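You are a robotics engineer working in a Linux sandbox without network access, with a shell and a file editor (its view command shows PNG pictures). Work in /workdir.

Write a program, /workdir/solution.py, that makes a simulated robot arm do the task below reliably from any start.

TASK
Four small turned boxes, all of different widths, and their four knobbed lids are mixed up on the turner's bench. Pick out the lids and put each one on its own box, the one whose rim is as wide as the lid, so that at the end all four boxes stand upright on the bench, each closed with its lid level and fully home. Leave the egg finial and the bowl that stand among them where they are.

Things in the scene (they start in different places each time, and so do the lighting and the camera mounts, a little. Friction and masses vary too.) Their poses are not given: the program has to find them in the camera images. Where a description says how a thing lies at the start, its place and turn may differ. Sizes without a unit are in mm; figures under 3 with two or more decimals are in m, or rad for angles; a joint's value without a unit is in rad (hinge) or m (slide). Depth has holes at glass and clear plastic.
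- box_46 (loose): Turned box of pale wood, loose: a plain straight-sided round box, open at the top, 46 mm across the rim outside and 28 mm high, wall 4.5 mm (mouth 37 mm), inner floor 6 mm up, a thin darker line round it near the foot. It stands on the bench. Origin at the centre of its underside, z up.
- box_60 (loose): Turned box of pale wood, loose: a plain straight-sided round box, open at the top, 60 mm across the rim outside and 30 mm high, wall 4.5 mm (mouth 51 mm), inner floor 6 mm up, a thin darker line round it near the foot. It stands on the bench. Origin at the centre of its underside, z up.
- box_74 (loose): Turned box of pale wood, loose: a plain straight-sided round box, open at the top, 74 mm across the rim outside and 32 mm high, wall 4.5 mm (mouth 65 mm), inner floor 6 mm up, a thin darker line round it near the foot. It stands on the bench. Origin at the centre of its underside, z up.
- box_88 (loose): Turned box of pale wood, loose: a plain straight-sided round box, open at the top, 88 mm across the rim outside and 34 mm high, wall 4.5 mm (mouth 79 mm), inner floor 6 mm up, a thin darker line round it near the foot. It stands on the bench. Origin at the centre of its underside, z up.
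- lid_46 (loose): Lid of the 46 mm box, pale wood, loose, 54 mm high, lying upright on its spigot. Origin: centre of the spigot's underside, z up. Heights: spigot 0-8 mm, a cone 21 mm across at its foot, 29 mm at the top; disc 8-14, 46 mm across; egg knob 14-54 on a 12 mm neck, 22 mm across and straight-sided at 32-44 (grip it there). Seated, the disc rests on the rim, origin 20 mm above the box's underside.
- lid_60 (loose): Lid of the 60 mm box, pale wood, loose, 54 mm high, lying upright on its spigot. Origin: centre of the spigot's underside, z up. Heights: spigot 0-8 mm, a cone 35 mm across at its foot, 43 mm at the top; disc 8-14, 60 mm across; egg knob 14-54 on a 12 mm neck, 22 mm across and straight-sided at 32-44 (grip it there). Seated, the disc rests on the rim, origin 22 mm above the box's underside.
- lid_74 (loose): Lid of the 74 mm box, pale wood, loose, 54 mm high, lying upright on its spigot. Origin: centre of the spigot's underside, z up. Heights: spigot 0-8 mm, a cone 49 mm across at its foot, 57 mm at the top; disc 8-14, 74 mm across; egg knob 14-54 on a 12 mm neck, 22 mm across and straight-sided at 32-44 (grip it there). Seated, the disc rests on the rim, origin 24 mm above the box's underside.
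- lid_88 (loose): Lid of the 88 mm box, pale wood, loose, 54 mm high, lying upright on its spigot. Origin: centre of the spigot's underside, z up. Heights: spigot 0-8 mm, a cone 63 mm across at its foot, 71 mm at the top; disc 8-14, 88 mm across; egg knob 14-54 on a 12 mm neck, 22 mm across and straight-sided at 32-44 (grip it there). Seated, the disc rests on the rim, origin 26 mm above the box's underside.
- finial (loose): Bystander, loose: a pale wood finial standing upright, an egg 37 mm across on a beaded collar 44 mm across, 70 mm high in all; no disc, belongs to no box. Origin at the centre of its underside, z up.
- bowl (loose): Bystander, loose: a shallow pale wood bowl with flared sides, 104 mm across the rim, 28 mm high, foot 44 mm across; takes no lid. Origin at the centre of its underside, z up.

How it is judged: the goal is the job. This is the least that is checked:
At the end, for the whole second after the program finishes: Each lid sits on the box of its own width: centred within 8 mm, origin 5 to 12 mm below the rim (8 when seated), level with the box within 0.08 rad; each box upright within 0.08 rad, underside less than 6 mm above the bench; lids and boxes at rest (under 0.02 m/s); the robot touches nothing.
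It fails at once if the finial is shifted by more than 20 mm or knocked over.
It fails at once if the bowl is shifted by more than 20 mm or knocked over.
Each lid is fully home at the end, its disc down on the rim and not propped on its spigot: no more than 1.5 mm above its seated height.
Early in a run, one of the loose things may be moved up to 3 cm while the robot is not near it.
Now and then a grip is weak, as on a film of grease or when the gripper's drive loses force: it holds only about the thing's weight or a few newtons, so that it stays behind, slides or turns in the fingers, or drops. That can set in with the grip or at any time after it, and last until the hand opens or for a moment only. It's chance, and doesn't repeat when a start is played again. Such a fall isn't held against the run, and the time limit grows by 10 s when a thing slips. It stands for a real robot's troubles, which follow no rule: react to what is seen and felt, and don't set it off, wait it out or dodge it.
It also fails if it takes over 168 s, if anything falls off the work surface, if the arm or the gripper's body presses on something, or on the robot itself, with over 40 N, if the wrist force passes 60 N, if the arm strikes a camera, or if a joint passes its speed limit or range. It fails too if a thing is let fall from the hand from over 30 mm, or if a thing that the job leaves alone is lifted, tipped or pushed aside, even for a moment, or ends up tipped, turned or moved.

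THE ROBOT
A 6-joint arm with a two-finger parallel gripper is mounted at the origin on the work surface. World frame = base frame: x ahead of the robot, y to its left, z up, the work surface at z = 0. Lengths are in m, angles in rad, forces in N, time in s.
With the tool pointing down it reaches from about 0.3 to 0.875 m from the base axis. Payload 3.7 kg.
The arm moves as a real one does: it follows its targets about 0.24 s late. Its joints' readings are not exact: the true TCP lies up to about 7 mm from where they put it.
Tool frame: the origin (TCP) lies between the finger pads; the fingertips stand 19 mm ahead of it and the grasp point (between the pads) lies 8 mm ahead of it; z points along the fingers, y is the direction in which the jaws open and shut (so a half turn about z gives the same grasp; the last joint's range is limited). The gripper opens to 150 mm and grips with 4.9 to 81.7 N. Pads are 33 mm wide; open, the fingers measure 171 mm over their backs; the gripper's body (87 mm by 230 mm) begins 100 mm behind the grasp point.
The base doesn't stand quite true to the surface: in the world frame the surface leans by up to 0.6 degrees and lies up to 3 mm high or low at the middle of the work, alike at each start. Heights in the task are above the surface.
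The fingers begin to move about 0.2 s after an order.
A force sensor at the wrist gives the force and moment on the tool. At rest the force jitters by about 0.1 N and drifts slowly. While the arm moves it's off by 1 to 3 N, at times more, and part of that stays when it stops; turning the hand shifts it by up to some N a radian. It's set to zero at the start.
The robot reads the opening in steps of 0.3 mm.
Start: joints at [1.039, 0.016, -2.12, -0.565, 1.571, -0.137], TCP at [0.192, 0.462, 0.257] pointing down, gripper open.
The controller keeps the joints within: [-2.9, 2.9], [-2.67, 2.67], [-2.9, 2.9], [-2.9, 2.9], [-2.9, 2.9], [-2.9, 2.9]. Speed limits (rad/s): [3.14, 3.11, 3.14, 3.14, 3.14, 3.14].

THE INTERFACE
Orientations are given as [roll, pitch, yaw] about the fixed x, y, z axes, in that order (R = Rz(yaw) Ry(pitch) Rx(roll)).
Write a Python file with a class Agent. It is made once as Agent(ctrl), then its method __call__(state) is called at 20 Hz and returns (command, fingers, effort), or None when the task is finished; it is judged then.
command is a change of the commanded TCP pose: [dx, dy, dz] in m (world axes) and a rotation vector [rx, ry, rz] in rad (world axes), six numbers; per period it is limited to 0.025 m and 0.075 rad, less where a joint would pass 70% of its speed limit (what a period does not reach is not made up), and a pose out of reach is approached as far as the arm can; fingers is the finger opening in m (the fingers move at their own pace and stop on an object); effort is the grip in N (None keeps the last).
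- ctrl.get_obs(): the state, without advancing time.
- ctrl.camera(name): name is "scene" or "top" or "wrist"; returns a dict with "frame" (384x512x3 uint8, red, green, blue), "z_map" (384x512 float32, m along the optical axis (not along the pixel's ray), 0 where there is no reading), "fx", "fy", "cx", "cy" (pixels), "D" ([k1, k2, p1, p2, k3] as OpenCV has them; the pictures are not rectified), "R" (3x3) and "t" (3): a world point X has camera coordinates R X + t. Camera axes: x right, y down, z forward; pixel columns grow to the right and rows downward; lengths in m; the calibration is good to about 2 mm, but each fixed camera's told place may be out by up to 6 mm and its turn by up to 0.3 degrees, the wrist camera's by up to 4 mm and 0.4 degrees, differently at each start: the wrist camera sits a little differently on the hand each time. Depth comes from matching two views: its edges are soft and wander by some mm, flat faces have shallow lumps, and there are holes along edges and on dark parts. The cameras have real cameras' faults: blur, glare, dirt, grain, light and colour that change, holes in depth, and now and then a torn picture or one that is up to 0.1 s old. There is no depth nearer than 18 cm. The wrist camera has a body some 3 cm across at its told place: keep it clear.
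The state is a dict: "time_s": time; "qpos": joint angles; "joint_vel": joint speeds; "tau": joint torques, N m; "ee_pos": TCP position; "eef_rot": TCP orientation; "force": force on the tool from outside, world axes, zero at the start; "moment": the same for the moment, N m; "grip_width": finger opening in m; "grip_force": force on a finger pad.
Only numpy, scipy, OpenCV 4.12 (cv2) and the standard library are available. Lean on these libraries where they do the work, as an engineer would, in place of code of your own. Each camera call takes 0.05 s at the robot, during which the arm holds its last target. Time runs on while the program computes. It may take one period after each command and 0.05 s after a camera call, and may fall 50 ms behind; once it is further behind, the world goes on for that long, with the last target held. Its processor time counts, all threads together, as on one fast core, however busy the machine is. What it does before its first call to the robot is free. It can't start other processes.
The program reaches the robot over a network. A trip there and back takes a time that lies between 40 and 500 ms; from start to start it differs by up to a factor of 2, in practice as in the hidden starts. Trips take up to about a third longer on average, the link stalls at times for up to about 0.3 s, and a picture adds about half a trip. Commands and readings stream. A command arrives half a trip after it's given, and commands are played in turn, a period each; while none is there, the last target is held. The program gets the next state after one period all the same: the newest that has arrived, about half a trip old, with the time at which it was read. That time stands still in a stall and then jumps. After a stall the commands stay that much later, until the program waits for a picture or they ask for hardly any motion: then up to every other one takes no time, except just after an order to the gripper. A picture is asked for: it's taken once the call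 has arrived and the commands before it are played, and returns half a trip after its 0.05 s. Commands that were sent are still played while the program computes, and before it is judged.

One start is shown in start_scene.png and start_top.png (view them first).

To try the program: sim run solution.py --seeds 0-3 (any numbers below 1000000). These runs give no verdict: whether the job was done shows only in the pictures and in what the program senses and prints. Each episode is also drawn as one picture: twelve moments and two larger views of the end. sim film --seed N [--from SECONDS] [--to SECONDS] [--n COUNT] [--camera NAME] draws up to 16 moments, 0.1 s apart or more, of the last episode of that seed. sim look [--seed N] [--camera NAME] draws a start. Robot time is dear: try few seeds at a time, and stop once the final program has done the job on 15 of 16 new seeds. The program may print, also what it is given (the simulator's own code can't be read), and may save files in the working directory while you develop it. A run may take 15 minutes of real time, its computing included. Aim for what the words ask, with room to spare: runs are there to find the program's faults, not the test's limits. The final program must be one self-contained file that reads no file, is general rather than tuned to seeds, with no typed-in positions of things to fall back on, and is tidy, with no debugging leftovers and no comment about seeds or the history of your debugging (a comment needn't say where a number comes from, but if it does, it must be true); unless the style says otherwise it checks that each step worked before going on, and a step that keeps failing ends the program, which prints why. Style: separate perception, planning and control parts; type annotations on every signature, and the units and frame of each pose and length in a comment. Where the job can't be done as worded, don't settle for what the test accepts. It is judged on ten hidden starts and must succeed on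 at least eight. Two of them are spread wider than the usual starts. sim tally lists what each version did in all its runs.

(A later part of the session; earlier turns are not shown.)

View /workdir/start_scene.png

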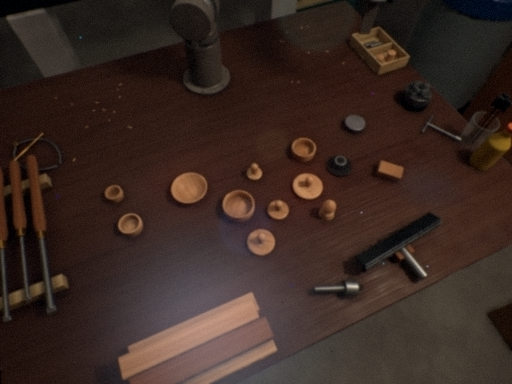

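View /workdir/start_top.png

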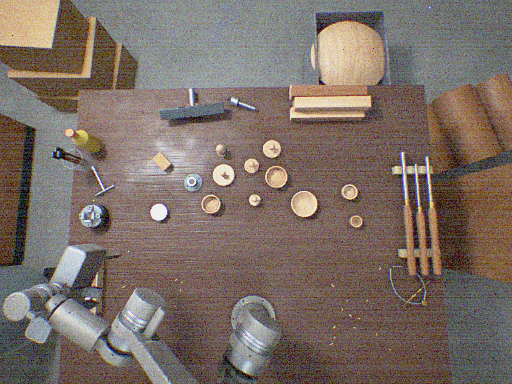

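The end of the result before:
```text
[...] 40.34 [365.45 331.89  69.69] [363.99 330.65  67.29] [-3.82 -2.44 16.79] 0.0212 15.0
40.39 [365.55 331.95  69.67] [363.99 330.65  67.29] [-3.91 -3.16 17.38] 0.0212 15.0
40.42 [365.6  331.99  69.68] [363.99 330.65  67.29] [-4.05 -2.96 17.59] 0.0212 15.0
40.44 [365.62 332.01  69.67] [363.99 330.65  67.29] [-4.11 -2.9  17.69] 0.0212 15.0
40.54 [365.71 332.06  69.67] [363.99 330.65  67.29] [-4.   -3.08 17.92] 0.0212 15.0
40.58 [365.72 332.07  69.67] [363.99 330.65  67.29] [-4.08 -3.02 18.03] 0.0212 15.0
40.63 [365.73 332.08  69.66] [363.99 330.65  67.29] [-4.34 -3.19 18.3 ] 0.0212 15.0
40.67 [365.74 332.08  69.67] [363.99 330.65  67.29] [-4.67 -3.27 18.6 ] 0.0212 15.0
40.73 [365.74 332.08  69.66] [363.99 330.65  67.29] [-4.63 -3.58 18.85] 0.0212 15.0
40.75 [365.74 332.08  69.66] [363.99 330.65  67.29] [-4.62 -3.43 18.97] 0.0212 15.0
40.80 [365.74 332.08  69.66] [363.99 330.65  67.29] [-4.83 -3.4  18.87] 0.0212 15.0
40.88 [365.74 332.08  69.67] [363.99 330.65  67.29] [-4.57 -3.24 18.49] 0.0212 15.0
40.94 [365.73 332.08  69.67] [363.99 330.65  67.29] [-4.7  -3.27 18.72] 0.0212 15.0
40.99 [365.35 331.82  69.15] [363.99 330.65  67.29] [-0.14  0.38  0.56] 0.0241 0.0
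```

```bash
cd /workdir; cat > solution.py <<'E'
"""Put each of four knobbed lids on the turned box of its own width.

The wrist camera maps the bench and tells the pieces apart by their shape in depth. Each lid is
then looked at from above, gripped by its knob, measured in the hand in the same picture as its
box, lowered until it is felt to touch, let go and checked. A lid that slips out of the fingers
is searched for, stood up again if it has tipped over, and picked up anew.

Lengths are in m, angles in rad, forces in N and times in s unless a name says otherwise.
"World" is the base frame as the joint readings give it. "Tool" has its origin at the TCP, z along
the fingers and y across the jaws. A "height" is measured from the bench.
"""
from __future__ import annotations

from dataclasses import dataclass, replace
from itertools import product
from typing import Any, Callable, Generator, Iterator, Optional

import cv2
import numpy as np
from scipy import ndimage, optimize, sparse
from scipy.spatial.transform import Rotation

Array = np.ndarray
State = dict[str, Any]
Order = tuple[Array, float, float]  # TCP step (m and rad, world), finger opening (m), grip (N)
Steps = Generator[Order, None, Any]

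UP = np.array([0.0, 0.0, 1.0])


class StepFailed(Exception):
    """A step did not work; it may be tried again."""


class GaveUp(Exception):
    """A step keeps failing; the program ends."""


# ======================================== The pieces ========================================

BOX_SIZES_MM = ((88, 34), (74, 32), (60, 30), (46, 28))  # width and height, in the order of work
SPIGOT_HEIGHT = 0.008  # m above a lid's origin: the disc's underside
DISC_MIDDLE = 0.011  # m above a lid's origin
KNOB_MIDDLE = 0.038  # m above a lid's origin: the middle of the knob's straight part
KNOB_WIDTH = 0.022  # m
CELL = 0.002  # m, pitch of the height maps


@dataclass(frozen=True)
class Pose:
    """Where a turned piece is, in the world unless said otherwise."""

    origin: Array  # m, centre of its underside
    axis: Array  # unit vector from its underside to its top

    def at(self, along: float) -> Array:
        """The point (m) that lies `along` m up the axis."""
        return self.origin + along * self.axis

    @property
    def tilt(self) -> float:
        """Angle (rad) of the axis from the vertical."""
        return float(np.arccos(np.clip(self.axis[2], -1.0, 1.0)))


def square_to(axis: Array) -> Array:
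    """Two unit vectors (rows) square to `axis` and to each other."""
    first = np.cross(axis, np.eye(3)[np.argmin(np.abs(axis))])
    first /= np.linalg.norm(first)
    return np.array([first, np.cross(axis, first)])


def unit_circle(count: int) -> Array:
    """`count` evenly spaced (cos, sin) rows."""
    angles = np.linspace(0, 2 * np.pi, count, endpoint=False)
    return np.c_[np.cos(angles), np.sin(angles)]


class Shape:
    """A turned piece: its surface, its distance field and its height map as the depth camera shows it."""

    STEP = 0.00025  # m, pitch of the cross-section raster
    SPAN = 0.09  # m, half its side

    def __init__(self, name: str, profile_mm: list[tuple[float, float]], edge_mm: tuple[float, float],
                 swell: float, max_misfit: float) -> None:
        """`profile_mm` and `edge_mm`, the outline seen from above, are (radius, height) in its own frame.

        `swell` (m) is how much the depth camera thickens its walls on either side, and `max_misfit`
        the worst template match that still counts as this piece.
        """
        self.name, self.max_misfit = name, max_misfit
        self.radius, self.edge_height = edge_mm[0] / 1e3, edge_mm[1] / 1e3  # m
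        profile = np.array(profile_mm) / 1e3
        self._samples = self._sample_surface(profile)  # m, own frame

        ticks = np.arange(-self.SPAN, self.SPAN, self.STEP)
        section = np.vstack([profile, profile[::-1] * [-1, 1]])
        solid = np.zeros((len(ticks), len(ticks)), np.uint8)
        cv2.fillPoly(solid, [np.round((section[:, ::-1] + self.SPAN) / self.STEP).astype(np.int32)], 1)
        outside, inside = (cv2.distanceTransform(side, cv2.DIST_L2, 0) for side in (1 - solid, solid))
        self._field = ndimage.gaussian_filter(self.STEP * (outside - inside + 0.5), 1.0)

        top = ndimage.maximum_filter1d((solid * ticks).max(axis=1), 1 + round(2 * swell / self.STEP))
        top = ndimage.gaussian_filter1d(top, 0.0027 / self.STEP)
        reach = self.radius + 0.006
        half = int(reach / CELL)
        radii = CELL * np.hypot(*np.mgrid[-half:half + 1, -half:half + 1])
        self.window = (radii <= reach).astype(np.float32)
        self.template = np.interp(radii, ticks, top).astype(np.float32)  # m, heights

    @staticmethod
    def _sample_surface(profile: Array, spacing: float = 0.003) -> Array:
        """Points (m, own frame) about `spacing` m apart on the revolved `profile` (m)."""
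        rings = [ring for start, end in zip(profile, profile[1:])
                 for ring in np.linspace(start, end, int(np.linalg.norm(end - start) / spacing) + 1, False)]
        return np.array([(*(radius * spoke), height) for radius, height in rings
                         for spoke in unit_circle(int(2 * np.pi * radius / spacing) + 1)])

    def surface(self, pose: Pose) -> Array:
        """Points (m) all over the piece, in the frame of `pose`."""
        return pose.origin + self._samples @ np.vstack([square_to(pose.axis), pose.axis])

    def distance(self, points: Array, pose: Pose) -> Array:
        """Signed distance (m) of world points from the surface of the piece at `pose`."""
        offsets = points - pose.origin
        along = offsets @ pose.axis
        radial = np.sqrt(np.maximum((offsets * offsets).sum(axis=1) - along * along, 0.0))
        index = (np.array([radial, along]) + self.SPAN) / self.STEP
        return ndimage.map_coordinates(self._field, index, order=1, mode="nearest")


def box_shape(width_mm: int, height_mm: int) -> Shape:
    r = width_mm / 2
    profile = [(0, 0), (r, 0), (r, height_mm), (r - 4.5, height_mm), (r - 4.5, 6), (0, 6)]
    return Shape(f"box_{width_mm}", profile, (r, height_mm), swell=0.0013, max_misfit=0.65)


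def lid_shape(width_mm: int) -> Shape:
    r = width_mm / 2
    profile = [(0, 0), (r - 12.5, 0), (r - 8.5, 8), (r, 8), (r, 14), (6, 14), (6, 21), (9.5, 27),
               (11, 32), (11, 44), (9, 49), (5, 52.7), (0, 54)]
    return Shape(f"lid_{width_mm}", profile, (r, 14), swell=0.0, max_misfit=0.34)


# ======================================== Perception ========================================

MAP_ORIGIN = np.array([0.0, -0.7])  # m, world x and y of cell (0, 0)
MAP_SIZE = (480, 700)  # cells
MAP_XY = MAP_ORIGIN + CELL * np.dstack(np.indices(MAP_SIZE))  # m, world x and y of every cell
RAISED = 0.006  # m, height from which a cell counts as part of a thing
GOOD_AGREEMENT = 0.6  # share of a fitted piece that the depth picture has to bear out
GRASP_POINT = np.array([0.0, 0.0, 0.008])  # m, tool
KNOB_HOLD = Pose(GRASP_POINT + KNOB_MIDDLE * UP, -UP)  # tool: a lid held squarely by its knob


def cells_of(points: Array) -> tuple[Array, Array]:
    """Map indices of world points (m), clipped to the map."""
    index = np.round((points[..., :2] - MAP_ORIGIN) / CELL).astype(int)
    index = np.clip(index, 0, np.array(MAP_SIZE) - 1)
    return index[..., 0], index[..., 1]


def footprint(shape: Shape, pose: Pose) -> Array:
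    """The map cells under a piece, with a border for the depth camera's soft edges."""
    rows, columns = cells_of(shape.surface(pose))
    hull = cv2.convexHull(np.c_[columns, rows].astype(np.int32))
    mask = cv2.fillConvexPoly(np.zeros(MAP_SIZE, np.uint8), hull, 1)
    return cv2.polylines(mask, [hull], True, 1, thickness=5) > 0


class View:
    """One wrist picture taken at rest, as world points and as a height map of the bench."""

    def __init__(self, shot: dict[str, Any], tcp: Array, tool: Rotation, side_error: float) -> None:
        """`tcp` (m) and `tool` are the hand's world pose; `side_error` (m) is taken off every tool y."""
        self.tcp, self.tool = tcp, tool
        self.K = np.array([[shot["fx"], 0, shot["cx"]], [0, shot["fy"], shot["cy"]], [0, 0, 1]])
        self.D, self.R = np.asarray(shot["D"], float), np.asarray(shot["R"], float)
        self.eye = -self.R.T @ shot["t"] - tool.apply([0, side_error, 0])  # m, world
        self.brightness = cv2.GaussianBlur(shot["frame"][..., :2].sum(axis=2, dtype=np.float32), (0, 0), 0.7)

        depth = np.asarray(shot["z_map"], np.float32)
        pixels = np.dstack(np.indices(depth.shape, np.float32)[::-1]).reshape(-1, 1, 2)
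        rays = cv2.undistortPoints(pixels, self.K, self.D).reshape(*depth.shape, 2)
        self.points = self.eye + np.dstack([rays * depth[..., None], depth]) @ self.R  # m, world
        in_tool = (self.points - tcp) @ tool.as_matrix()
        x, y, z = np.abs(in_tool[..., 0]), np.abs(in_tool[..., 1]), in_tool[..., 2]

        valid = depth > 0
        fingers = valid & (z < 0.025) & (x < 0.028) & (y > 0.01) & (y < 0.1)
        self.finger_points = in_tool[fingers]  # m, tool
        kernel = np.ones((3, 3), np.uint8)
        spread = cv2.dilate(depth, kernel) - cv2.erode(np.where(valid, depth, np.inf), kernel)
        self.usable = valid & ~ndimage.binary_dilation(fingers, iterations=2)  # pixels clear of the fingers
        self.smooth = self.usable & (spread < 0.006)  # those off any soft edge
        self.carried = self.usable & (z < 0.065) & (np.hypot(x, y) < 0.06)  # those on a lid in the hand
        self.scene = valid & ~ndimage.binary_dilation(fingers | self.carried, iterations=4)

        self.plane = self._fit_bench(self.points[self.scene][::9])
        self.heights, self.seen = self._height_map(self.points[self.scene])

    @staticmethod
    def _fit_bench(points: Array) -> Array:
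        """(a, b, c) of the bench z = a x + b y + c, from world points (m)."""
        low = points[np.abs(points[:, 2]) < 0.02]
        if len(low) < 500:
            raise StepFailed("the wrist picture does not show the bench")
        design = np.c_[low[:, :2], np.ones(len(low))]
        plane = np.array([0.0, 0.0, np.median(low[:, 2])])
        for band in (0.005, 0.003, 0.002):
            on = np.abs(low[:, 2] - design @ plane) < band
            plane = np.linalg.lstsq(design[on], low[on, 2], rcond=None)[0]
        return plane

    def _height_map(self, points: Array) -> tuple[Array, Array]:
        """Lightly smoothed height (m) of each cell from world points (m), and which cells were seen."""
        heights = self.height_of(points)
        on_bench = heights > -0.01
        flat = np.ravel_multi_index(cells_of(points[on_bench]), MAP_SIZE)
        count, total = (np.bincount(flat, weights, np.prod(MAP_SIZE)).reshape(MAP_SIZE).astype(np.float32)
                        for weights in (None, heights[on_bench]))
        cover = cv2.GaussianBlur(np.minimum(count, 1), (0, 0), 1.0)
        mean = cv2.GaussianBlur(total / np.maximum(count, 1), (0, 0), 1.0) / np.maximum(cover, 1e-3)
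        seen = cover > 0.4
        return mean * seen, seen

    def bench_z(self, points: Array) -> Array:
        """World z (m) of the bench under world points (m)."""
        return points[..., :2] @ self.plane[:2] + self.plane[2]

    def height_of(self, points: Array) -> Array:
        """Height (m) of world points (m)."""
        return points[..., 2] - self.bench_z(points)

    def project(self, points: Array) -> tuple[Array, Array]:
        """Pixel rows and columns of world points (m)."""
        in_camera = (points.reshape(-1, 3) - self.eye) @ self.R.T
        pixels = cv2.projectPoints(in_camera, np.zeros(3), np.zeros(3), self.K, self.D)[0]
        pixels = pixels.reshape(*points.shape[:-1], 2)
        return pixels[..., 1], pixels[..., 0]


def jaw_centre(view: View) -> Optional[float]:
    """Tool y (m) at which the camera sees the middle between the wide-open pads, if both show."""
    x, y, z = view.finger_points.T
    pads = [y[(np.abs(x) < 0.013) & (z < 0.014) & (np.abs(y - side) < 0.01)] for side in (-0.075, 0.075)]
    if min(len(pad) for pad in pads) < 20:
        return None
    return float(np.mean([np.median(pad) for pad in pads]))


def match_standing(view: View, shape: Shape) -> Optional[tuple[Pose, float]]:
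    """Rough pose of the piece if it stands on the bench in this view, and its misfit.

    The misfit is the rms height error as a share of the template's own spread.
    """
    column, row, width, height = cv2.boundingRect(view.seen.astype(np.uint8))
    crop = np.s_[row:row + height, column:column + width]
    heights, seen = view.heights[crop], view.seen[crop].astype(np.float32)
    window, template = shape.window, shape.template

    def correlate(image: Array, kernel: Array) -> Array:
        return cv2.filter2D(image, -1, kernel, borderType=cv2.BORDER_CONSTANT)

    count = correlate(seen, window)
    squares = (correlate(heights ** 2, window) - 2 * correlate(heights, window * template)
               + correlate(seen, window * template ** 2))
    misfit = np.sqrt(np.maximum(squares, 0) / np.maximum(count, 1) / template[window > 0].var())
    misfit[count < 0.7 * window.sum()] = np.inf
    best = np.unravel_index(misfit.argmin(), misfit.shape)
    if misfit[best] > shape.max_misfit:
        return None
    xy = MAP_XY[crop][best]
    return Pose(np.r_[xy, view.bench_z(xy)], UP), float(misfit[best])


def outline_rays(view: View, shape: Shape, pose: Pose) -> Array:
    """World rays from the camera through the pale-to-dark edge beside the expected rim or disc edge."""
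    to_eye = view.eye - pose.origin
    if to_eye @ pose.axis < 0.7 * np.linalg.norm(to_eye):
        return np.empty((0, 3))
    spokes = unit_circle(90) @ square_to(pose.axis)
    radii = shape.radius + np.linspace(-0.004, 0.004, 33)
    samples = pose.at(shape.edge_height) + radii[None, :, None] * spokes[:, None]
    brightness = ndimage.map_coordinates(view.brightness, view.project(samples), order=1, mode="nearest")
    fall = -ndimage.gaussian_filter1d(brightness, 2, axis=1, order=1, mode="nearest")
    steepest, strength = fall.argmax(axis=1), fall.max(axis=1)
    clear = (steepest > 1) & (steepest < len(radii) - 2) & (strength > 0.4 * np.percentile(strength, 75))
    rays = samples[np.arange(len(spokes)), steepest] - view.eye
    return rays[clear & ~behind_fingers(view, rays)]


def behind_fingers(view: View, rays: Array) -> Array:
    """Which world rays from the camera may be blocked by the fingers when these hold a knob."""
    eye, rays = view.tool.inv().apply(view.eye - view.tcp), view.tool.inv().apply(rays)
    x, y, _ = (eye + rays * ((0.019 - eye[2]) / rays[:, 2:])).T  # m, tool, level with the fingertips
    return (x < 0.021) & (np.abs(y) < 0.025 + 0.35 * (0.021 - x))


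def fit_pose(residuals: Callable[[Pose], Array], start: Pose, shifts: Array, leans: Array) -> Pose:
    """The pose near `start` with the smallest robust `residuals` (m).

    Its origin may move along the world directions `shifts` and its axis lean along `leans` (rows).
    """
    def pose_of(x: Array) -> Pose:
        moves = x - 1.0  # mm at the origin and at the knob; x stays off zero for the relative diff_step
        axis = start.axis + moves[len(shifts):] @ leans / 1e3 / KNOB_MIDDLE
        return Pose(start.origin + moves[:len(shifts)] @ shifts / 1e3, axis / np.linalg.norm(axis))

    def cost_mm(x: Array) -> Array:
        return np.r_[1e3 * residuals(pose_of(x)), 0.05 * (x - 1.0)]

    fit = optimize.least_squares(cost_mm, np.ones(len(shifts) + len(leans)), loss="soft_l1", f_scale=0.8,
                                 diff_step=0.02, max_nfev=15, ftol=1e-3)
    return pose_of(fit.x)


def refine(view: View, shape: Shape, pose: Pose, shifts: Array, leans: Array) -> Pose:
    """Sharpen a pose: depth gives the height and tilt, the colour outline the sideways place."""
    points = view.points[view.smooth]
    points = points[np.linalg.norm(points - pose.at(0.02), axis=1) < shape.radius + 0.025]
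    points = points[view.height_of(points) > 0.004]
    for band in (0.005, 0.003, 0.002):
        surface = points[np.abs(shape.distance(points, pose)) < band]
        surface = surface[::len(surface) // 400 + 1]
        rays = outline_rays(view, shape, pose)

        def residuals(trial: Pose) -> Array:
            centre = trial.at(shape.edge_height) - view.eye
            hits = rays * ((centre @ trial.axis) / (rays @ trial.axis))[:, None]
            off_outline = np.linalg.norm(hits - centre, axis=1) - shape.radius
            return np.r_[shape.distance(surface, trial), 2 * off_outline]

        pose = fit_pose(residuals, pose, shifts, leans)
    return pose


def agreement(view: View, shape: Shape, pose: Pose) -> float:
    """Share of the depth pixels that a piece at `pose` would cover which do lie on its surface."""
    pixels = np.round(view.project(shape.surface(pose))).astype(int)
    pixels = pixels[:, ((pixels.T >= 0) & (pixels.T < view.usable.shape)).all(axis=1)]
    points = view.points[tuple(pixels)][view.usable[tuple(pixels)]]
    on_surface = (np.abs(shape.distance(points, pose)) < 0.003) & (view.height_of(points) > 0.003)
    return float(on_surface.sum() / max(len(points), 0.15 * pixels.shape[1], 1))


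def best_fit(view: View, lid: Shape, points: Array, starts: list[Pose], shifts: Array,
             leans_of: Callable[[Array], Array]) -> Optional[Pose]:
    """The lid's pose that best explains world `points` (m), trying each start; None if none will do."""
    points = points[::len(points) // 200 + 1]
    fits = [fit_pose(lambda trial: lid.distance(points, trial), start, shifts, leans_of(start.axis))
            for start in starts]
    pose = max(fits, key=lambda fit: agreement(view, lid, fit) + np.mean(np.abs(lid.distance(points, fit)) < 0.002))
    pose = refine(view, lid, pose, shifts, leans_of(pose.axis))
    return pose if agreement(view, lid, pose) > GOOD_AGREEMENT else None


def find_fallen(view: View, lid: Shape, background: Array) -> Optional[Pose]:
    """The lid, lying any way up, in the largest patch that rises above the `background` heights (m)."""
    risen = view.heights > cv2.dilate(background, np.ones((3, 3), np.uint8)) + 0.005
    labels, count = ndimage.label(ndimage.binary_opening(risen))
    areas = np.bincount(labels.ravel())[1:] * CELL ** 2
    if count == 0 or areas.max() < 0.2 * np.pi * lid.radius ** 2:
        return None
    points = view.points[view.scene]
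    points = points[(labels[cells_of(points)] == areas.argmax() + 1) & (view.height_of(points) > RAISED)]
    axes = [UP, -UP] + [np.r_[np.sin(tilt) * way, np.cos(tilt)] for tilt in (0.6, 1.4, 2.2) for way in unit_circle(6)]
    middle = points.mean(axis=0) - 0.005 * UP
    return best_fit(view, lid, points, [Pose(middle - 0.014 * axis, axis) for axis in axes], np.eye(3), square_to)


def find_held(view: View, lid: Shape) -> Optional[Pose]:
    """Tool-frame pose of a lid held by its knob. It can have slid along the pads or turned between them."""
    points = view.points[view.carried]
    if len(points) < 100:
        return None
    forward, jaw, down = view.tool.as_matrix().T
    axes = [np.sin(turn) * forward - np.cos(turn) * down for turn in (0.0, -0.5, 0.5)]
    starts = [Pose(view.tcp + (GRASP_POINT[2] + slid) * down - KNOB_MIDDLE * axis, axis)
              for axis in axes for slid in (0.0, 0.012)]
    pose = best_fit(view, lid, points, starts, np.array([forward, down]), lambda axis: np.cross(jaw, axis)[None])
    if pose is None:
        return None
    return Pose(*view.tool.inv().apply([pose.origin - view.tcp, pose.axis]))


class Bench:
    """What is known of the bench: the newest sight of each map cell, and where the pieces are."""

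    def __init__(self) -> None:
        self.known = np.zeros(MAP_SIZE, bool)
        self.heights = np.zeros(MAP_SIZE, np.float32)  # m
        self.levels = np.zeros(MAP_SIZE, np.float32)  # m, world z of the bench itself
        self.poses: dict[Shape, Pose] = {}  # world
        self.backgrounds: dict[Shape, Array] = {}  # m, the heights without a lid when it was last lifted

    def update(self, view: View) -> None:
        self.known |= view.seen
        self.heights[view.seen] = view.heights[view.seen]
        self.levels[view.seen] = view.bench_z(MAP_XY[view.seen])

    def lift(self, lid: Shape) -> None:
        """Take a lid off the map as it is picked up."""
        self.heights[footprint(lid, self.poses[lid])] = 0.0
        self.backgrounds[lid] = np.where(self.known, self.heights, np.float32(np.inf))

    def level_at(self, point: Array) -> float:
        """World z (m) of the bench under a world point (m)."""
        return float(self.levels[cells_of(point)])

    def recognise(self, view: View, shape: Shape) -> Optional[Pose]:
        """Pose of a piece in this view. A lid that has been handled need not stand on the bench."""
        handled = shape in self.backgrounds
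        if handled and shape in self.poses:
            last = self.poses[shape]
            pose = refine(view, shape, last, np.eye(3), square_to(last.axis))
            if view.height_of(pose.origin) > RAISED and agreement(view, shape, pose) > 0.75:
                return pose
        match = match_standing(view, shape)
        if match:
            return refine(view, shape, match[0], np.eye(3), square_to(UP) if handled else np.empty((0, 3)))
        if not handled:
            return None
        background = self.backgrounds[shape].copy()
        for other in self.backgrounds.keys() & self.poses.keys() - {shape}:
            background[footprint(other, self.poses[other])] = np.inf
        return find_fallen(view, shape, background)


def is_home(view: View, lid_pose: Pose, box: Shape, box_pose: Pose) -> bool:
    """Whether a lid lies level over its box with its disc down at the height of the rim."""
    proud = view.height_of(lid_pose.at(SPIGOT_HEIGHT)) - box.edge_height
    off_centre = np.linalg.norm((lid_pose.origin - box_pose.origin)[:2])
    return bool(-0.002 < proud < 0.001 and lid_pose.tilt < 0.04 and off_centre < 0.012)


# ========================================= Planning =========================================

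TRAVEL_Z = 0.14  # m, world z of the TCP at which a carried lid clears a closed box
SURVEY_Z = 0.25  # m, world z of the TCP for wide pictures
LOOKOUT_BACK = 0.088  # m, tool x of what the wrist camera looks straight down on
WRIST_BACK = 0.29  # m, roughly from the TCP back to the wrist
REACH = (0.35, 0.85)  # m, of the wrist from the base axis
MAX_TWIST = 2.4  # rad, of the yaw from the bearing: keeps the last joint in range
PICK_PITCH = 0.45  # rad, the most that the hand leans to pick up a tipped lid
RIGHTING_PITCH = 0.95  # rad, the most that it leans to stand one up
UPRIGHT = 0.17  # rad, tilt up to which a lid in the hand goes straight onto its box
FINGER_ROOM = 0.02  # m, by which the fingers open wider than what they grip


@dataclass(frozen=True)
class Hand:
    """A world pose of the tool: pointing down, leant about the jaw axis and turned about the vertical."""

    tcp: Array  # m
    yaw: float  # rad, not wrapped, so that a turn never passes the last joint's stop
    pitch: float = 0.0  # rad, positive leans the wrist towards the camera's side

    @property
    def rotation(self) -> Rotation:
        return Rotation.from_euler("xyz", [np.pi, self.pitch, self.yaw])

    def at_z(self, z: float) -> Hand:
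        """The same with the TCP at world `z` (m)."""
        return replace(self, tcp=np.r_[self.tcp[:2], z])

    def raised(self, by: float) -> Hand:
        """The same `by` m higher."""
        return self.at_z(self.tcp[2] + by)

    def bringing(self, in_tool: Array, to: Array) -> Hand:
        """The same attitude with the point `in_tool` (m, tool) at the point `to` (m, world)."""
        return replace(self, tcp=to - self.rotation.apply(in_tool))


@dataclass(frozen=True)
class Grasp:
    """How a lid is held."""

    lid: Pose  # tool frame
    width: float  # m between the pads

    @property
    def turn(self) -> float:
        """Angle (rad) by which the lid leans towards tool x when the hand points straight down."""
        return float(np.arctan2(self.lid.axis[0], -self.lid.axis[2]))


def bearing(point: Array) -> float:
    """Direction (rad) of a world point from the base axis."""
    return float(np.arctan2(point[1], point[0]))


def reachable(hand: Hand) -> bool:
    """Whether the arm can take this pose without folding up or bringing its wrist low over the bench."""
    pointing = hand.rotation.apply(UP)
    wrist = (hand.tcp - WRIST_BACK * pointing)[:2]
    distance = np.linalg.norm(wrist)
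    return bool(REACH[0] < distance < REACH[1] and abs(hand.yaw - bearing(wrist)) < MAX_TWIST
                and pointing[:2] @ wrist / distance < np.sin(PICK_PITCH))


def obstacle_points(bench: Bench, near: Array, reach: float, without: Optional[Shape] = None) -> Array:
    """World points (m) that fill the things within `reach` m of the world point `near` (m)."""
    raised = bench.heights > RAISED
    if without is not None:
        raised &= ~footprint(without, bench.poses[without])
    xy, heights, levels = (layer[::2, ::2][raised[::2, ::2]] for layer in (MAP_XY, bench.heights, bench.levels))
    close = np.linalg.norm(xy - near[:2], axis=1) < reach
    return np.vstack([np.c_[xy, levels + heights - down][close & (heights > down)] for down in np.arange(0, 0.1, 0.012)])


def hand_blocks(opening: float) -> Array:
    """Low and high corners (m, tool) of blocks round the two fingers, the body and the camera."""
    inner, outer = opening / 2, opening / 2 + 0.011
    return np.array([[(-0.0165, inner, -0.092), (0.0165, outer, 0.019)],
                     [(-0.0165, -outer, -0.092), (0.0165, -inner, 0.019)],
                     [(-0.044, -0.115, -WRIST_BACK), (0.044, 0.115, -0.092)],
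                     [(0.055, -0.04, -0.215), (0.105, 0.015, -0.165)]])


def clearance(obstacles: Array, hand: Hand, blocks: Array) -> float:
    """Least distance (m) from world points to `blocks` (m, tool) that move with the hand."""
    points = (obstacles - hand.tcp) @ hand.rotation.as_matrix()
    gaps = np.maximum(np.maximum(blocks[:, None, 0] - points, points - blocks[:, None, 1]), 0.0)
    return float(np.sqrt((gaps * gaps).sum(axis=2).min(initial=1.0)))


def fingertip_z(hand: Hand) -> float:
    """World z (m) of the lowest corner of the fingers."""
    return float(hand.tcp[2] - 0.019 * np.cos(hand.pitch) - 0.0165 * abs(np.sin(hand.pitch)))


def lookout(target: Array, yaw: float, z: float) -> Hand:
    """The hand at world `z` (m) with its camera over the world point `target` (m)."""
    return Hand(np.r_[target[:2] - LOOKOUT_BACK * np.array([np.cos(yaw), np.sin(yaw)]), z], yaw)


def survey_lookouts() -> list[list[Hand]]:
    """Sweeps across the arm's reach: a main one, then a farther and a nearer one for what it missed."""
    return [[lookout(np.array([x, y]), np.pi / 2, SURVEY_Z) for y in np.linspace(start, end, count)]
            for x, start, end, count in ((0.5, 0.44, -0.44, 6), (0.64, -0.35, 0.35, 5), (0.4, 0.35, -0.35, 5))]


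def hazard_map(bench: Bench, radius: float) -> Array:
    """How bad it is to carry a lid of `radius` m over each cell: worst over things to be left alone."""
    hazard = np.where(bench.heights > RAISED, 4.0, 0.0).astype(np.float32)
    for shape, pose in bench.poses.items():
        hazard[footprint(shape, pose)] /= 4
    hazard[bench.heights > 0.088] = 100.0
    size = 2 * round((radius + 0.012) / CELL) + 1
    hazard = cv2.morphologyEx(hazard, cv2.MORPH_OPEN, np.ones((3, 3), np.uint8))
    return cv2.dilate(hazard, cv2.getStructuringElement(cv2.MORPH_ELLIPSE, (size, size)))


def plan_lookout(bench: Bench, shape: Shape, now: Hand, carried: Optional[Shape], z: float) -> Hand:
    """Where to look down on a piece from, with the TCP at world `z` (m).

    With a `carried` lid the piece is its box, and the same yaw must leave room to let the lid go.
    """
    pose = bench.poses[shape]
    obstacles = obstacle_points(bench, pose.origin, 0.23, without=shape)
    tall = obstacles[obstacles[:, 2] > 0.07]
    blocks = hand_blocks(KNOB_WIDTH + FINGER_ROOM)
    hands = [lookout(pose.at(DISC_MIDDLE), now.yaw + turn, z) for turn in np.radians(np.arange(-270, 271, 15))]
    hands = [hand for hand in hands if reachable(hand) and clearance(tall, hand, blocks) > 0.015]
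    if not hands:
        raise StepFailed(f"{shape.name} is out of reach")
    if carried is None:
        return min(hands, key=lambda hand: abs(hand.yaw - now.yaw))
    hazard = hazard_map(bench, carried.radius)
    seat = pose.at(shape.edge_height - SPIGOT_HEIGHT)
    obstacles = obstacle_points(bench, seat, 0.08, without=shape)

    def drawback(hand: Hand) -> float:
        room = clearance(obstacles, hand.bringing(KNOB_HOLD.origin, seat), blocks)
        return abs(hand.yaw - now.yaw) + hazard[cells_of(hand.tcp)] + 1e3 * max(0.012 - room, 0.0)

    return min(hands, key=drawback)


def plan_grasp(bench: Bench, lid: Shape, now: Hand) -> tuple[Hand, Grasp]:
    """Grip a lid by its knob or, if it lies on its side, across its disc, with most room for the hand."""
    pose = bench.poses[lid]
    by_knob = pose.tilt < 1.2
    spot, width = (pose.at(KNOB_MIDDLE), KNOB_WIDTH) if by_knob else (pose.at(DISC_MIDDLE), 2 * lid.radius)
    tipped = pose.tilt > UPRIGHT
    obstacles = obstacle_points(bench, spot, 0.2 if tipped else 0.08, without=lid)
    options = []
    for turn, lean in product(np.radians(np.arange(-360, 361, 10)), (0.0, 0.5, 1.0) if tipped else (0.0,)):
        yaw = (bearing(pose.axis) if tipped else now.yaw) + turn
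        askew = abs(np.sin(pose.tilt) * np.sin(yaw - bearing(pose.axis)))
        if askew > 0.3:
            continue
        pitch = lean * min(pose.tilt, PICK_PITCH) * np.sign(np.cos(turn))
        hand = Hand(spot, yaw, pitch).bringing(GRASP_POINT, spot)
        hand = hand.raised(max(bench.level_at(spot) + 0.006 - fingertip_z(hand), 0.0))
        if reachable(hand):
            room = clearance(obstacles, hand, hand_blocks(width + FINGER_ROOM))
            merit = 1e3 * min(room, 0.012) + 8 * abs(pitch) - 30 * askew * tipped - abs(yaw - now.yaw)
            options += [(merit, hand)] if room > 0.001 else []
    if not options:
        raise StepFailed(f"there is no room to grip {lid.name}")
    hand = max(options, key=lambda option: option[0])[1]
    return hand, Grasp(Pose(*hand.rotation.inv().apply([pose.origin - hand.tcp, pose.axis])), width)


def plan_set_down(bench: Bench, lid: Shape, grasp: Grasp, now: Hand) -> Hand:
    """The nearest free place to set the held lid on the bench, as upright as the hand can turn it."""
    pitch = float(np.clip(-grasp.turn, -RIGHTING_PITCH, RIGHTING_PITCH))
    free = (bench.known | ndimage.binary_closing(bench.known, iterations=5)) & (bench.heights < RAISED)
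    room = CELL * cv2.distanceTransform(free.astype(np.uint8), cv2.DIST_L2, 5)
    spots = MAP_XY[::15, ::15][room[::15, ::15] > lid.radius + 0.035]
    spots = spots[np.linalg.norm(spots, axis=1) > REACH[0] + 0.06]
    obstacles = obstacle_points(bench, now.tcp, np.inf)
    for spot in sorted(spots, key=lambda xy: np.linalg.norm(xy - now.tcp[:2])):
        level = bench.level_at(spot)
        nearby = obstacles[np.linalg.norm(obstacles[:, :2] - spot, axis=1) < 0.3]
        for yaw in sorted(bearing(spot) + np.radians([-110, -70, 0, 70, 110]), key=lambda yaw: abs(yaw - now.yaw)):
            hand = Hand(now.tcp, yaw, pitch).bringing(grasp.lid.at(DISC_MIDDLE), np.r_[spot, level])
            lowest = hand.tcp[2] + hand.rotation.apply(lid.surface(grasp.lid))[:, 2].min()
            hand = hand.raised(level - min(lowest, fingertip_z(hand) - 0.004))
            if reachable(hand) and clearance(nearby, hand, hand_blocks(grasp.width + FINGER_ROOM)) > 0.015:
                return hand
    raise StepFailed(f"there is no free place to set {lid.name} down")


def direct_route(start: Array, goal: Array) -> Array:
    """World points (m) on a straight line, bent outwards where that would pass too near the base."""
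    route = np.linspace(start, goal, 30)
    route[1:-1, :2] *= np.maximum(REACH[0] / np.linalg.norm(route[1:-1, :2], axis=1, keepdims=True), 1.0)
    return route


def carry_route(bench: Bench, lid: Shape, start: Array, goal: Array) -> Array:
    """World points (m) of a smooth route that keeps the lid over bare bench as far as it can."""
    stride = 5  # map cells to a node of the search
    xy = MAP_XY[::stride, ::stride]
    distance = np.linalg.norm(xy, axis=2)
    barred = (distance < REACH[0] + 0.02) | (distance > REACH[1] - 0.05)
    cost = 1 + 3 * hazard_map(bench, lid.radius)[::stride, ::stride] + 100 * barred + ~bench.known[::stride, ::stride]
    cost = ndimage.gaussian_filter(cost, 0.7).ravel()
    nodes = np.arange(cost.size).reshape(distance.shape)
    links = [(nodes[:-1], nodes[1:]), (nodes[:, :-1], nodes[:, 1:]),
             (nodes[:-1, :-1], nodes[1:, 1:]), (nodes[:-1, 1:], nodes[1:, :-1])]
    tails, heads = (np.concatenate([link[end].ravel() for link in links]) for end in (0, 1))
    xy = xy.reshape(-1, 2)
    weights = (cost[tails] + cost[heads]) * np.linalg.norm(xy[tails] - xy[heads], axis=1)
    first, last = (np.linalg.norm(xy - point[:2], axis=1).argmin() for point in (start, goal))
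    graph = sparse.csr_matrix((weights, (tails, heads)), shape=(cost.size, cost.size))
    _, towards_goal = sparse.csgraph.dijkstra(graph, directed=False, indices=last, return_predecessors=True)
    path = [first]
    while path[-1] != last:
        path.append(towards_goal[path[-1]])
    route = np.vstack([start[:2], xy[path[1:-1]], goal[:2]])
    route = ndimage.gaussian_filter1d(np.pad(route, ((6, 6), (0, 0)), "edge"), 2.0, axis=0, truncate=3.0)
    return np.c_[route, np.linspace(start[2], goal[2], len(route))]


# ========================================== Control =========================================

PERIOD = 0.05  # s
GRIP_FORCE = 13.0  # N
WEAK_GRIP = 2.5  # N on a pad, too little to lift a lid with
EMPTY_WIDTH = 0.008  # m, narrower than any part of a lid
TOUCH_FORCE = 3.0  # N
BUMP_FORCE = 15.0  # N


class Arm:
    """Streams smooth motions of the hand, and watches the grip and the wrist force."""

    def __init__(self, ctrl: Any) -> None:
        self.ctrl = ctrl
        self.state: State = ctrl.get_obs()
        self.sent = self.measured()  # the controller's target: the sum of the steps sent
        self.hand = Hand(self.sent[0], float(self.state["eef_rot"][2]))  # where that target should be
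        self.opening = 0.15  # m, as ordered
        self.holding = False

    def measured(self) -> tuple[Array, Rotation]:
        """TCP position (m) and orientation in the world."""
        return np.array(self.state["ee_pos"], float), Rotation.from_euler("xyz", self.state["eef_rot"])

    def step(self, hand: Hand) -> Steps:
        """One period towards `hand`."""
        shift, turn = hand.tcp - self.sent[0], (hand.rotation * self.sent[1].inv()).as_rotvec()
        scale = 1 / max(np.linalg.norm(shift) / 0.024, np.linalg.norm(turn) / 0.072, 1.0)
        self.hand = hand
        self.sent = self.sent[0] + scale * shift, Rotation.from_rotvec(scale * turn) * self.sent[1]
        yield scale * np.r_[shift, turn], self.opening, GRIP_FORCE
        if self.holding and self.state["grip_width"] < EMPTY_WIDTH:
            self.holding = False
            raise StepFailed("the lid slipped out of the fingers")

    def wait(self, seconds: float) -> Steps:
        for _ in range(round(seconds / PERIOD)):
            yield from self.step(self.hand)

    def _glide(self, goal: Hand, speed: float, route: Optional[Array]) -> Iterator[Hand]:
        """The pose for each period of a smooth move with top `speed` (m/s) through `route` (m, world)."""
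        start = self.hand
        route = np.array([start.tcp, goal.tcp]) if route is None else route
        along = np.r_[0.0, np.cumsum(np.linalg.norm(np.diff(route, axis=0), axis=1))]
        yaw, pitch = goal.yaw - start.yaw, goal.pitch - start.pitch
        top_turn_rate, top_acceleration = (0.8 if pitch else 1.3), 1.0  # rad/s, m/s^2
        seconds = max(1.5 * along[-1] / speed, 1.5 * np.hypot(yaw, pitch) / top_turn_rate,
                      np.sqrt(6 * along[-1] / top_acceleration))
        for phase in np.linspace(0, 1, int(seconds / PERIOD) + 2)[1:]:
            share = phase * phase * (3 - 2 * phase)
            tcp = np.array([np.interp(share * along[-1], along, coordinate) for coordinate in route.T])
            yield Hand(tcp, start.yaw + share * yaw, start.pitch + share * pitch)

    def move(self, goal: Hand, speed: float, route: Optional[Array] = None) -> Steps:
        """Move at up to `speed` (m/s), straight or through `route` (m, world)."""
        for hand in self._glide(goal, speed, route):
            yield from self.step(hand)

    def settle(self) -> Steps:
        """Wait until the arm has caught up with its target; returns whether it did."""
        for _ in range(40):
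            yield from self.wait(PERIOD)
            there = np.linalg.norm(self.measured()[0] - self.hand.tcp) < 0.002
            if there and np.abs(self.state["joint_vel"]).max() < 0.02:
                return True
        return False

    def descend(self, goal: Hand) -> Steps:
        """Go down to `goal`, where nothing should be touched, and come to rest."""
        before = self.state["force"][2]
        for hand in [*self._glide(goal, 0.15, None), *[goal] * 6]:
            yield from self.step(hand)
            if self.state["force"][2] - before > BUMP_FORCE:
                raise StepFailed("the hand bumped into something")
        if not (yield from self.settle()):
            raise StepFailed("the hand did not get to its place")

    def lower(self, goal: Hand) -> Steps:
        """Lower the held lid until it touches, as it should at `goal`; returns how much higher (m) it did.

        The slow part starts high enough for the fingers to stop short of a lid that has dropped out.
        """
        yield from self.descend(goal.raised(0.035))
        before = self.state["force"][2]
        for end, speed, pause in ((0.01, 0.017, 0), (-0.001, 0.009, 14), (-0.004, 0.006, 14)):  # m, m/s, periods
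            start, end = self.hand.tcp[2], goal.tcp[2] + end
            for z in [*np.arange(start, end, -speed * PERIOD), *[end] * pause]:
                yield from self.step(goal.at_z(z))
                if self.state["force"][2] - before > TOUCH_FORCE:
                    touch_z = self.measured()[0][2]
                    yield from self.step(goal.at_z(touch_z))
                    yield from self.wait(0.2)
                    return touch_z - goal.tcp[2]
        return self.hand.tcp[2] - goal.tcp[2]

    def grip(self, width: float) -> Steps:
        """Close on something `width` m wide."""
        start, self.opening = self.state["grip_width"], 0.0
        for _ in range(40):
            yield from self.wait(PERIOD)
            if self.state["grip_width"] < min(width + 0.003, start - 0.005):
                break
        yield from self.wait(0.2)
        if abs(self.state["grip_width"] - width) > 0.005 or self.state["grip_force"] < WEAK_GRIP:
            felt = f"{self.state['grip_width'] * 1e3:.0f} mm at {self.state['grip_force']:.1f} N"
            yield from self.open(width + FINGER_ROOM)
            raise StepFailed(f"the grip is no good ({felt})")
        self.holding = True

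    def open(self, width: float) -> Steps:
        """Let go, or just set the fingers, to `width` m."""
        self.holding, self.opening = False, width
        for _ in range(60):
            if abs(self.state["grip_width"] - width) < 0.004:
                return
            yield from self.wait(PERIOD)
        raise StepFailed("the fingers did not open")

    def photograph(self) -> Steps:
        """Come to rest; returns a wrist picture, with the TCP position (m) and orientation in the world."""
        yield from self.settle()
        shot = self.ctrl.camera("wrist")
        self.state = self.ctrl.get_obs()
        if np.abs(self.state["joint_vel"]).max() < 0.02:
            self.sent = self.measured()
        return shot, *self.measured()


# ========================================== The job =========================================

TRAVEL_SPEED = 0.4  # m/s
CARRY_SPEED = 0.28  # m/s
LIFT_SPEED = 0.2  # m/s
ROUNDS_PER_LID = 8
LAST_INSPECTION = 140.0  # s, after which there is no time to go round again


class Agent:
    """Runs the job as one generator that gives an order to the robot each period."""

    def __init__(self, ctrl: Any) -> None:
        self.pairs = [(lid_shape(width), box_shape(width, height)) for width, height in BOX_SIZES_MM]
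        self.bench = Bench()
        self.side_error = 0.0  # m, tool y by which the wrist camera's told place is out
        self.grasp: Optional[Grasp] = None
        self.arm = Arm(ctrl)
        self.steps = self.run()

    def __call__(self, state: State) -> Optional[Order]:
        self.arm.state = state
        return next(self.steps, None)

    def report(self, text: str) -> None:
        print(f"{self.arm.state['time_s']:.1f} s: {text}")

    def run(self) -> Steps:
        try:
            yield from self.survey()
            for lid, box in self.pairs:
                yield from self.close_box(lid, box)
            for lid, box in self.pairs[-2::-1]:
                if self.arm.state["time_s"] < LAST_INSPECTION:
                    yield from self.close_box(lid, box)
            self.report("all four boxes are closed")
        except (GaveUp, StepFailed) as why:
            self.report(f"stopping: {why}")

    def close_box(self, lid: Shape, box: Shape) -> Steps:
        """Work on one lid, from whatever state it is in, until it is seen to be home on its box."""
        trouble = "it is not home"
        for _ in range(ROUNDS_PER_LID):
            try:
                if not self.arm.holding:
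                    view = yield from self.find(lid)
                    if box not in self.bench.poses:
                        yield from self.search(box)
                        continue
                    if is_home(view, self.bench.poses[lid], box, self.bench.poses[box]):
                        return
                    yield from self.pick(lid)
                if abs(self.grasp.turn) < UPRIGHT and box in self.bench.poses:
                    yield from self.seat(lid, box)
                else:
                    yield from self.set_down(lid)
            except StepFailed as why:
                trouble = str(why)
                self.report(f"{lid.name}: {trouble}")
                yield from self.back_off(lid)
        raise GaveUp(f"{lid.name} keeps failing: {trouble}")

    # ---- looking ----

    def look(self) -> Steps:
        """Returns a fresh view, which is also entered in the map."""
        view = View(*(yield from self.arm.photograph()), self.side_error)
        self.bench.update(view)
        return view

    def travel(self, goal: Hand, lid: Optional[Shape] = None) -> Steps:
        """Move across the bench, with `lid` in the hand if one is given."""
        start = self.arm.hand.tcp
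        if lid is None:
            yield from self.arm.move(goal, TRAVEL_SPEED, direct_route(start, goal.tcp))
        else:
            yield from self.arm.move(goal, CARRY_SPEED, carry_route(self.bench, lid, start, goal.tcp))

    def survey(self) -> Steps:
        """Map the bench, find all eight pieces, and calibrate the camera against the open pads."""
        shapes = [shape for pair in self.pairs for shape in pair]
        misfits: dict[Shape, float] = {}
        centres: list[Optional[float]] = []
        for sweep in survey_lookouts():
            for hand in sweep:
                yield from self.travel(hand)
                try:
                    view = yield from self.look()
                except StepFailed as why:
                    self.report(str(why))
                    continue
                centres.append(jaw_centre(view))
                for shape in shapes:
                    match = match_standing(view, shape)
                    if match and match[1] < misfits.get(shape, np.inf):
                        self.bench.poses[shape], misfits[shape] = match
            missing = [shape.name for shape in shapes if shape not in misfits]
            missing += ["the finger pads"] if all(centre is None for centre in centres) else []
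            if not missing:
                self.side_error = float(np.median([centre for centre in centres if centre is not None]))
                self.arm.opening = KNOB_WIDTH + FINGER_ROOM
                return
        raise GaveUp(f"cannot find {', '.join(missing)}")

    def watch(self, shape: Shape, carried: Optional[Shape]) -> Steps:
        """Look down on a piece until two pictures agree on its pose; returns the last, or None if it is gone."""
        poses, aim, previous, misses = self.bench.poses, None, None, 0
        for _ in range(8):
            if aim is None or np.linalg.norm((poses[shape].origin - aim)[:2]) > 0.04:
                aim, previous = poses[shape].origin, None
                yield from self.travel(plan_lookout(self.bench, shape, self.arm.hand, carried, TRAVEL_Z), carried)
            view = yield from self.look()
            pose = self.bench.recognise(view, shape)
            if pose is None:
                misses += 1
                if misses == 2:
                    return None
                continue
            poses[shape] = pose
            tolerance = 0.0015 if pose.tilt < UPRIGHT else 0.004  # m
            if previous is not None and np.linalg.norm(pose.at(DISC_MIDDLE) - previous) < tolerance:
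                return view
            previous = pose.at(DISC_MIDDLE)
        raise StepFailed(f"the pictures of {shape.name} do not agree")

    def search(self, shape: Shape) -> Steps:
        """Look for a lost piece from high up: first where it was last, then all over the bench."""
        hands = [hand for sweep in survey_lookouts()[:2] for hand in sweep]
        if shape in self.bench.poses:
            hands.insert(0, plan_lookout(self.bench, shape, self.arm.hand, None, SURVEY_Z))
        for hand in hands:
            yield from self.travel(hand)
            pose = self.bench.recognise((yield from self.look()), shape)
            if pose is not None:
                self.bench.poses[shape] = pose
                return
        raise GaveUp(f"cannot find {shape.name}")

    def find(self, lid: Shape) -> Steps:
        """Returns a close view of a lid, wherever it has got to."""
        view = yield from self.watch(lid, None)
        if view is None:
            yield from self.search(lid)
            view = yield from self.watch(lid, None)
        if view is None:
            raise StepFailed("it cannot be made out from close by")
        return view

    # ---- handling ----

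    def pick(self, lid: Shape) -> Steps:
        hand, grasp = plan_grasp(self.bench, lid, self.arm.hand)
        self.arm.opening = grasp.width + FINGER_ROOM
        yield from self.travel(hand.at_z(TRAVEL_Z))
        yield from self.arm.open(grasp.width + FINGER_ROOM)
        self.bench.lift(lid)
        yield from self.arm.descend(hand)
        yield from self.arm.grip(grasp.width)
        self.grasp = grasp
        yield from self.arm.move(hand.at_z(TRAVEL_Z), LIFT_SPEED)

    def seat(self, lid: Shape, box: Shape) -> Steps:
        """Carry the held lid to its box, measure both in one picture, and put it on."""
        view = yield from self.watch(box, lid)
        if view is None:
            del self.bench.poses[box]
            raise StepFailed(f"{box.name} is not where it was")
        held = find_held(view, lid)
        if held is None:
            raise StepFailed("it cannot be made out in the hand")
        self.grasp = replace(self.grasp, lid=held)
        if abs(self.grasp.turn) >= UPRIGHT:
            raise StepFailed("it has turned in the fingers")
        rim = self.bench.poses[box].at(box.edge_height)
        hand = self.arm.hand.bringing(held.at(SPIGOT_HEIGHT), rim)
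        hand = hand.raised(lid.radius * max(abs(self.grasp.turn) - 0.05, 0.0))
        yield from self.arm.move(hand.at_z(TRAVEL_Z), CARRY_SPEED)
        early = yield from self.arm.lower(hand)
        if early > 0.005:
            raise StepFailed(f"it touched {early * 1e3:.0f} mm above its seat")
        yield from self.let_go(lid, Pose(rim - SPIGOT_HEIGHT * UP, UP))

    def set_down(self, lid: Shape) -> Steps:
        """Stand the held lid on a free part of the bench, to be gripped afresh."""
        hand = plan_set_down(self.bench, lid, self.grasp, self.arm.hand)
        above = hand.at_z(TRAVEL_Z)
        yield from self.travel(replace(above, pitch=0.0), lid)
        yield from self.arm.move(above, LIFT_SPEED)
        yield from self.arm.lower(hand)
        centre = hand.tcp + hand.rotation.apply(self.grasp.lid.at(DISC_MIDDLE))
        yield from self.let_go(lid, Pose(np.r_[centre[:2], self.bench.level_at(centre)], UP))

    def let_go(self, lid: Shape, expected: Pose) -> Steps:
        """Open the fingers, leaving the lid at the `expected` world pose, and rise clear of it."""
        width, self.grasp = self.grasp.width, None
        self.bench.poses[lid] = expected
        yield from self.arm.open(width + FINGER_ROOM)
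        yield from self.rise()

    def rise(self) -> Steps:
        """Go straight up to travel height, and then point straight down."""
        yield from self.arm.move(self.arm.hand.at_z(max(self.arm.hand.tcp[2], TRAVEL_Z)), LIFT_SPEED)
        yield from self.arm.move(replace(self.arm.hand, pitch=0.0), LIFT_SPEED)

    def back_off(self, lid: Shape) -> Steps:
        """Get clear after a failed step. A lid that has left the hand is expected below it."""
        below = self.arm.measured()[0]
        try:
            yield from self.rise()
        except StepFailed as why:
            self.report(f"{lid.name}: {why}")
            yield from self.rise()
        if not self.arm.holding:
            if self.grasp is not None:
                self.bench.poses[lid] = Pose(np.r_[below[:2], self.bench.level_at(below)], UP)
            self.grasp, self.arm.opening = None, KNOB_WIDTH + FINGER_ROOM
E
cat > dev/t5.py <<'E'
import sys;sys.path.insert(0,'..')
from util import *
from solution import *
import time
np.set_printoptions(precision=1,suppress=True,linewidth=250)
pairs=[(lid_shape(w), box_shape(w,h)) for w,h in BOX_SIZES_MM]
def V(p,e=0): return View(p[1],np.array(p[2]['ee_pos']),Rotation.from_euler('xyz',p[2]['eef_rot']),e)
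for s in (1,10,11,12):
    log,pics=pickle.load(open('../data/r%d.pkl'%s,'rb'))
    e=np.median([jaw_centre(V(p)) for p in pics[:5]]);print(s,e)
    b=Bench()
    for p in pics[:5]: b.update(V(p,e))
    for k,(lid,box) in enumerate(pairs):
        v=V(pics[5+3*k],e);b.update(v);b.poses[lid]=b.recognise(v,lid)
        t=time.time();h,g=plan_grasp(b,lid,Hand(v.tcp,1.57));tg=time.time()-t
        b.lift(lid)
        t=time.time();v=V(pics[6+3*k],e);tv=time.time()-t;b.update(v)
        t=time.time();hd=find_held(v,lid);t=time.time()-t
        bp=b.poses[box]=b.recognise(v,box)
        t1=time.time();lo=plan_lookout(b,box,h,lid,TRAVEL_Z);t2=time.time();r=carry_route(b,lid,h.tcp,lo.tcp);t3=time.time()
        w=Pose(v.tcp+v.tool.apply(hd.origin),v.tool.apply(hd.axis))
        o='held %s turn %.3f ag %.2f t %.2f view %.2f grasp %.2f look %.2f route %.2f'%((hd.at(.008)-KNOB_HOLD.at(.008))*1e3,Grasp(hd,0).turn,agreement(v,lid,w),t,tv,tg,t2-t1,t3-t2)
        b.poses[lid]=Pose(bp.at(box.edge_height-.008),UP)
        v=V(pics[7+3*k],e);b.update(v);p=b.poses[lid]=b.recognise(v,lid)
        t=time.time();f=find_fallen(v,lid,b.backgrounds[lid]);t=time.time()-t
        print(lid.name,o,'| home',is_home(v,p,box,bp),'%.1f %.3f ag %.2f'%((v.height_of(p.at(.008))-box.edge_height)*1e3,p.tilt,agreement(v,lid,p)),'fallen',f and ((f.origin-p.origin)*1e3,round(f.tilt,2)),'%.2f'%t)
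log,pics=pickle.load(open('../data/d13.pkl','rb'))
b=Bench()
for p in pics[:8]: b.update(V(p))
v=V(pics[8]);lid=pairs[2][0]
t=time.time();f=find_fallen(v,lid,b.heights);print(f.origin*1e3,np.degrees(f.tilt),agreement(v,lid,f),time.time()-t, v.height_of(lid.surface(f)).min())
b.update(v);b.poses[lid]=f
t=time.time();h,g=plan_grasp(b,lid,Hand(v.tcp,1.57));print(h,g,g.turn,time.time()-t);b.lift(lid)
t=time.time();print(plan_set_down(b,lid,g,h),time.time()-t)
E
cd dev; OMP_NUM_THREADS=1 OPENBLAS_NUM_THREADS=1 python3 t5.py
```

```text
1 -0.0034592982792877036
lid_88 held [-0.6 -0.   0.1] turn -0.002 ag 0.95 t 0.03 view 0.04 grasp 0.01 look 0.04 route 0.05 | home True -0.1 0.009 ag 0.94 fallen (array([0., 0., 0.]), 0.01) 0.11
lid_74 held [0.2 0.  0.4] turn 0.001 ag 0.95 t 0.03 view 0.03 grasp 0.01 look 0.03 route 0.03 | home True -0.2 0.007 ag 0.93 fallen (array([ 0., -0.,  0.]), 0.01) 0.10
lid_60 held [-0.  -0.   0.3] turn 0.001 ag 0.97 t 0.03 view 0.03 grasp 0.01 look 0.03 route 0.03 | home True 0.0 0.010 ag 0.96 fallen (array([-0. , -0.1, -0. ]), 0.01) 0.10
lid_46 held [-0.7 -0.   0.2] turn 0.000 ag 0.95 t 0.03 view 0.03 grasp 0.01 look 0.02 route 0.02 | home True -0.5 0.012 ag 0.87 fallen (array([ 0.1,  0.1, -0. ]), 0.01) 0.11
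10 -0.0035350518594245775
lid_88 held [-0.1 -0.   0.7] turn -0.005 ag 0.93 t 0.03 view 0.03 grasp 0.01 look 0.04 route 0.04 | home True -0.4 0.011 ag 0.92 fallen (array([ 0., -0., -0.]), 0.01) 0.11
lid_74 held [-0.9  0.   2.4] turn -0.007 ag 0.96 t 0.04 view 0.03 grasp 0.01 look 0.03 route 0.04 | home True -0.4 0.010 ag 0.92 fallen (array([ 0., -0.,  0.]), 0.01) 0.12
lid_60 held [-0.3 -0.   0.9] turn -0.008 ag 0.96 t 0.03 view 0.03 grasp 0.01 look 0.03 route 0.03 | home True -0.3 0.006 ag 0.91 fallen (array([-0.1,  0. ,  0. ]), 0.01) 0.11
lid_46 held [-0.2  0.   0.6] turn -0.005 ag 0.99 t 0.03 view 0.03 grasp 0.01 look 0.02 route 0.02 | home True -0.5 0.011 ag 0.83 fallen (array([-0.,  0., -0.]), 0.01) 0.12
11 0.000541531995343271
lid_88 held [-0.2  0.   0.7] turn -0.002 ag 0.96 t 0.03 view 0.03 grasp 0.01 look 0.04 route 0.04 | home True -0.4 0.005 ag 0.93 fallen (array([ 0., -0.,  0.]), 0.01) 0.12
lid_74 held [-0.3 -0.   0.7] turn -0.002 ag 0.94 t 0.03 view 0.03 grasp 0.01 look 0.03 route 0.03 | home True -0.4 0.005 ag 0.90 fallen (array([ 0., -0.,  0.]), 0.01) 0.11
lid_60 held [-0.8  0.   0.7] turn -0.002 ag 0.95 t 0.03 view 0.03 grasp 0.01 look 0.03 route 0.03 | home True -0.5 0.005 ag 0.91 fallen (array([0., 0., 0.]), 0.0) 0.10
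lid_46 held [-0.3 -0.   0.4] turn 0.003 ag 0.97 t 0.03 view 0.03 grasp 0.01 look 0.02 route 0.02 | home True -0.5 0.010 ag 0.87 fallen (array([-0., -0.,  0.]), 0.01) 0.11
12 -0.0010951347371809736
lid_88 held [-1.5 -0.  -0.1] turn 0.001 ag 0.94 t 0.03 view 0.03 grasp 0.01 look 0.04 route 0.04 | home True 0.1 0.013 ag 0.94 fallen (array([0., 0., 0.]), 0.01) 0.12
lid_74 held [-1.  -0.  -0.2] turn 0.001 ag 0.94 t 0.03 view 0.03 grasp 0.01 look 0.03 route 0.04 | home True -0.0 0.004 ag 0.93 fallen (array([ 0., -0., -0.]), 0.0) 0.11
lid_60 held [-1.1  0.  -0.4] turn 0.011 ag 0.94 t 0.03 view 0.03 grasp 0.01 look 0.03 route 0.03 | home True 0.1 0.011 ag 0.91 fallen (array([-0., -0.,  0.]), 0.01) 0.12
lid_46 held [-1.3 -0.  -0.7] turn 0.015 ag 0.96 t 0.03 view 0.03 grasp 0.01 look 0.02 route 0.03 | home True -0.2 0.007 ag 0.89 fallen (array([ 0., -0.,  0.]), 0.01) 0.11
[ 305.3 -326.5   35. ] 119.93762988875322 0.9615040286481648 0.11263060569763184 -0.0014220069079494855
Hand(tcp=array([ 0.3, -0.3,  0. ]), yaw=np.float64(-0.4033621330689492), pitch=np.float64(-0.225)) Grasp(lid=Pose(origin=array([0., 0., 0.]), axis=array([-1. , -0. ,  0.3])), width=0.06) -1.8683065385971038 0.0064241886138916016
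Hand(tcp=array([ 0.3, -0.3,  0. ]), yaw=np.float64(-0.8017901377054535), pitch=0.95) 0.00737309455871582
```

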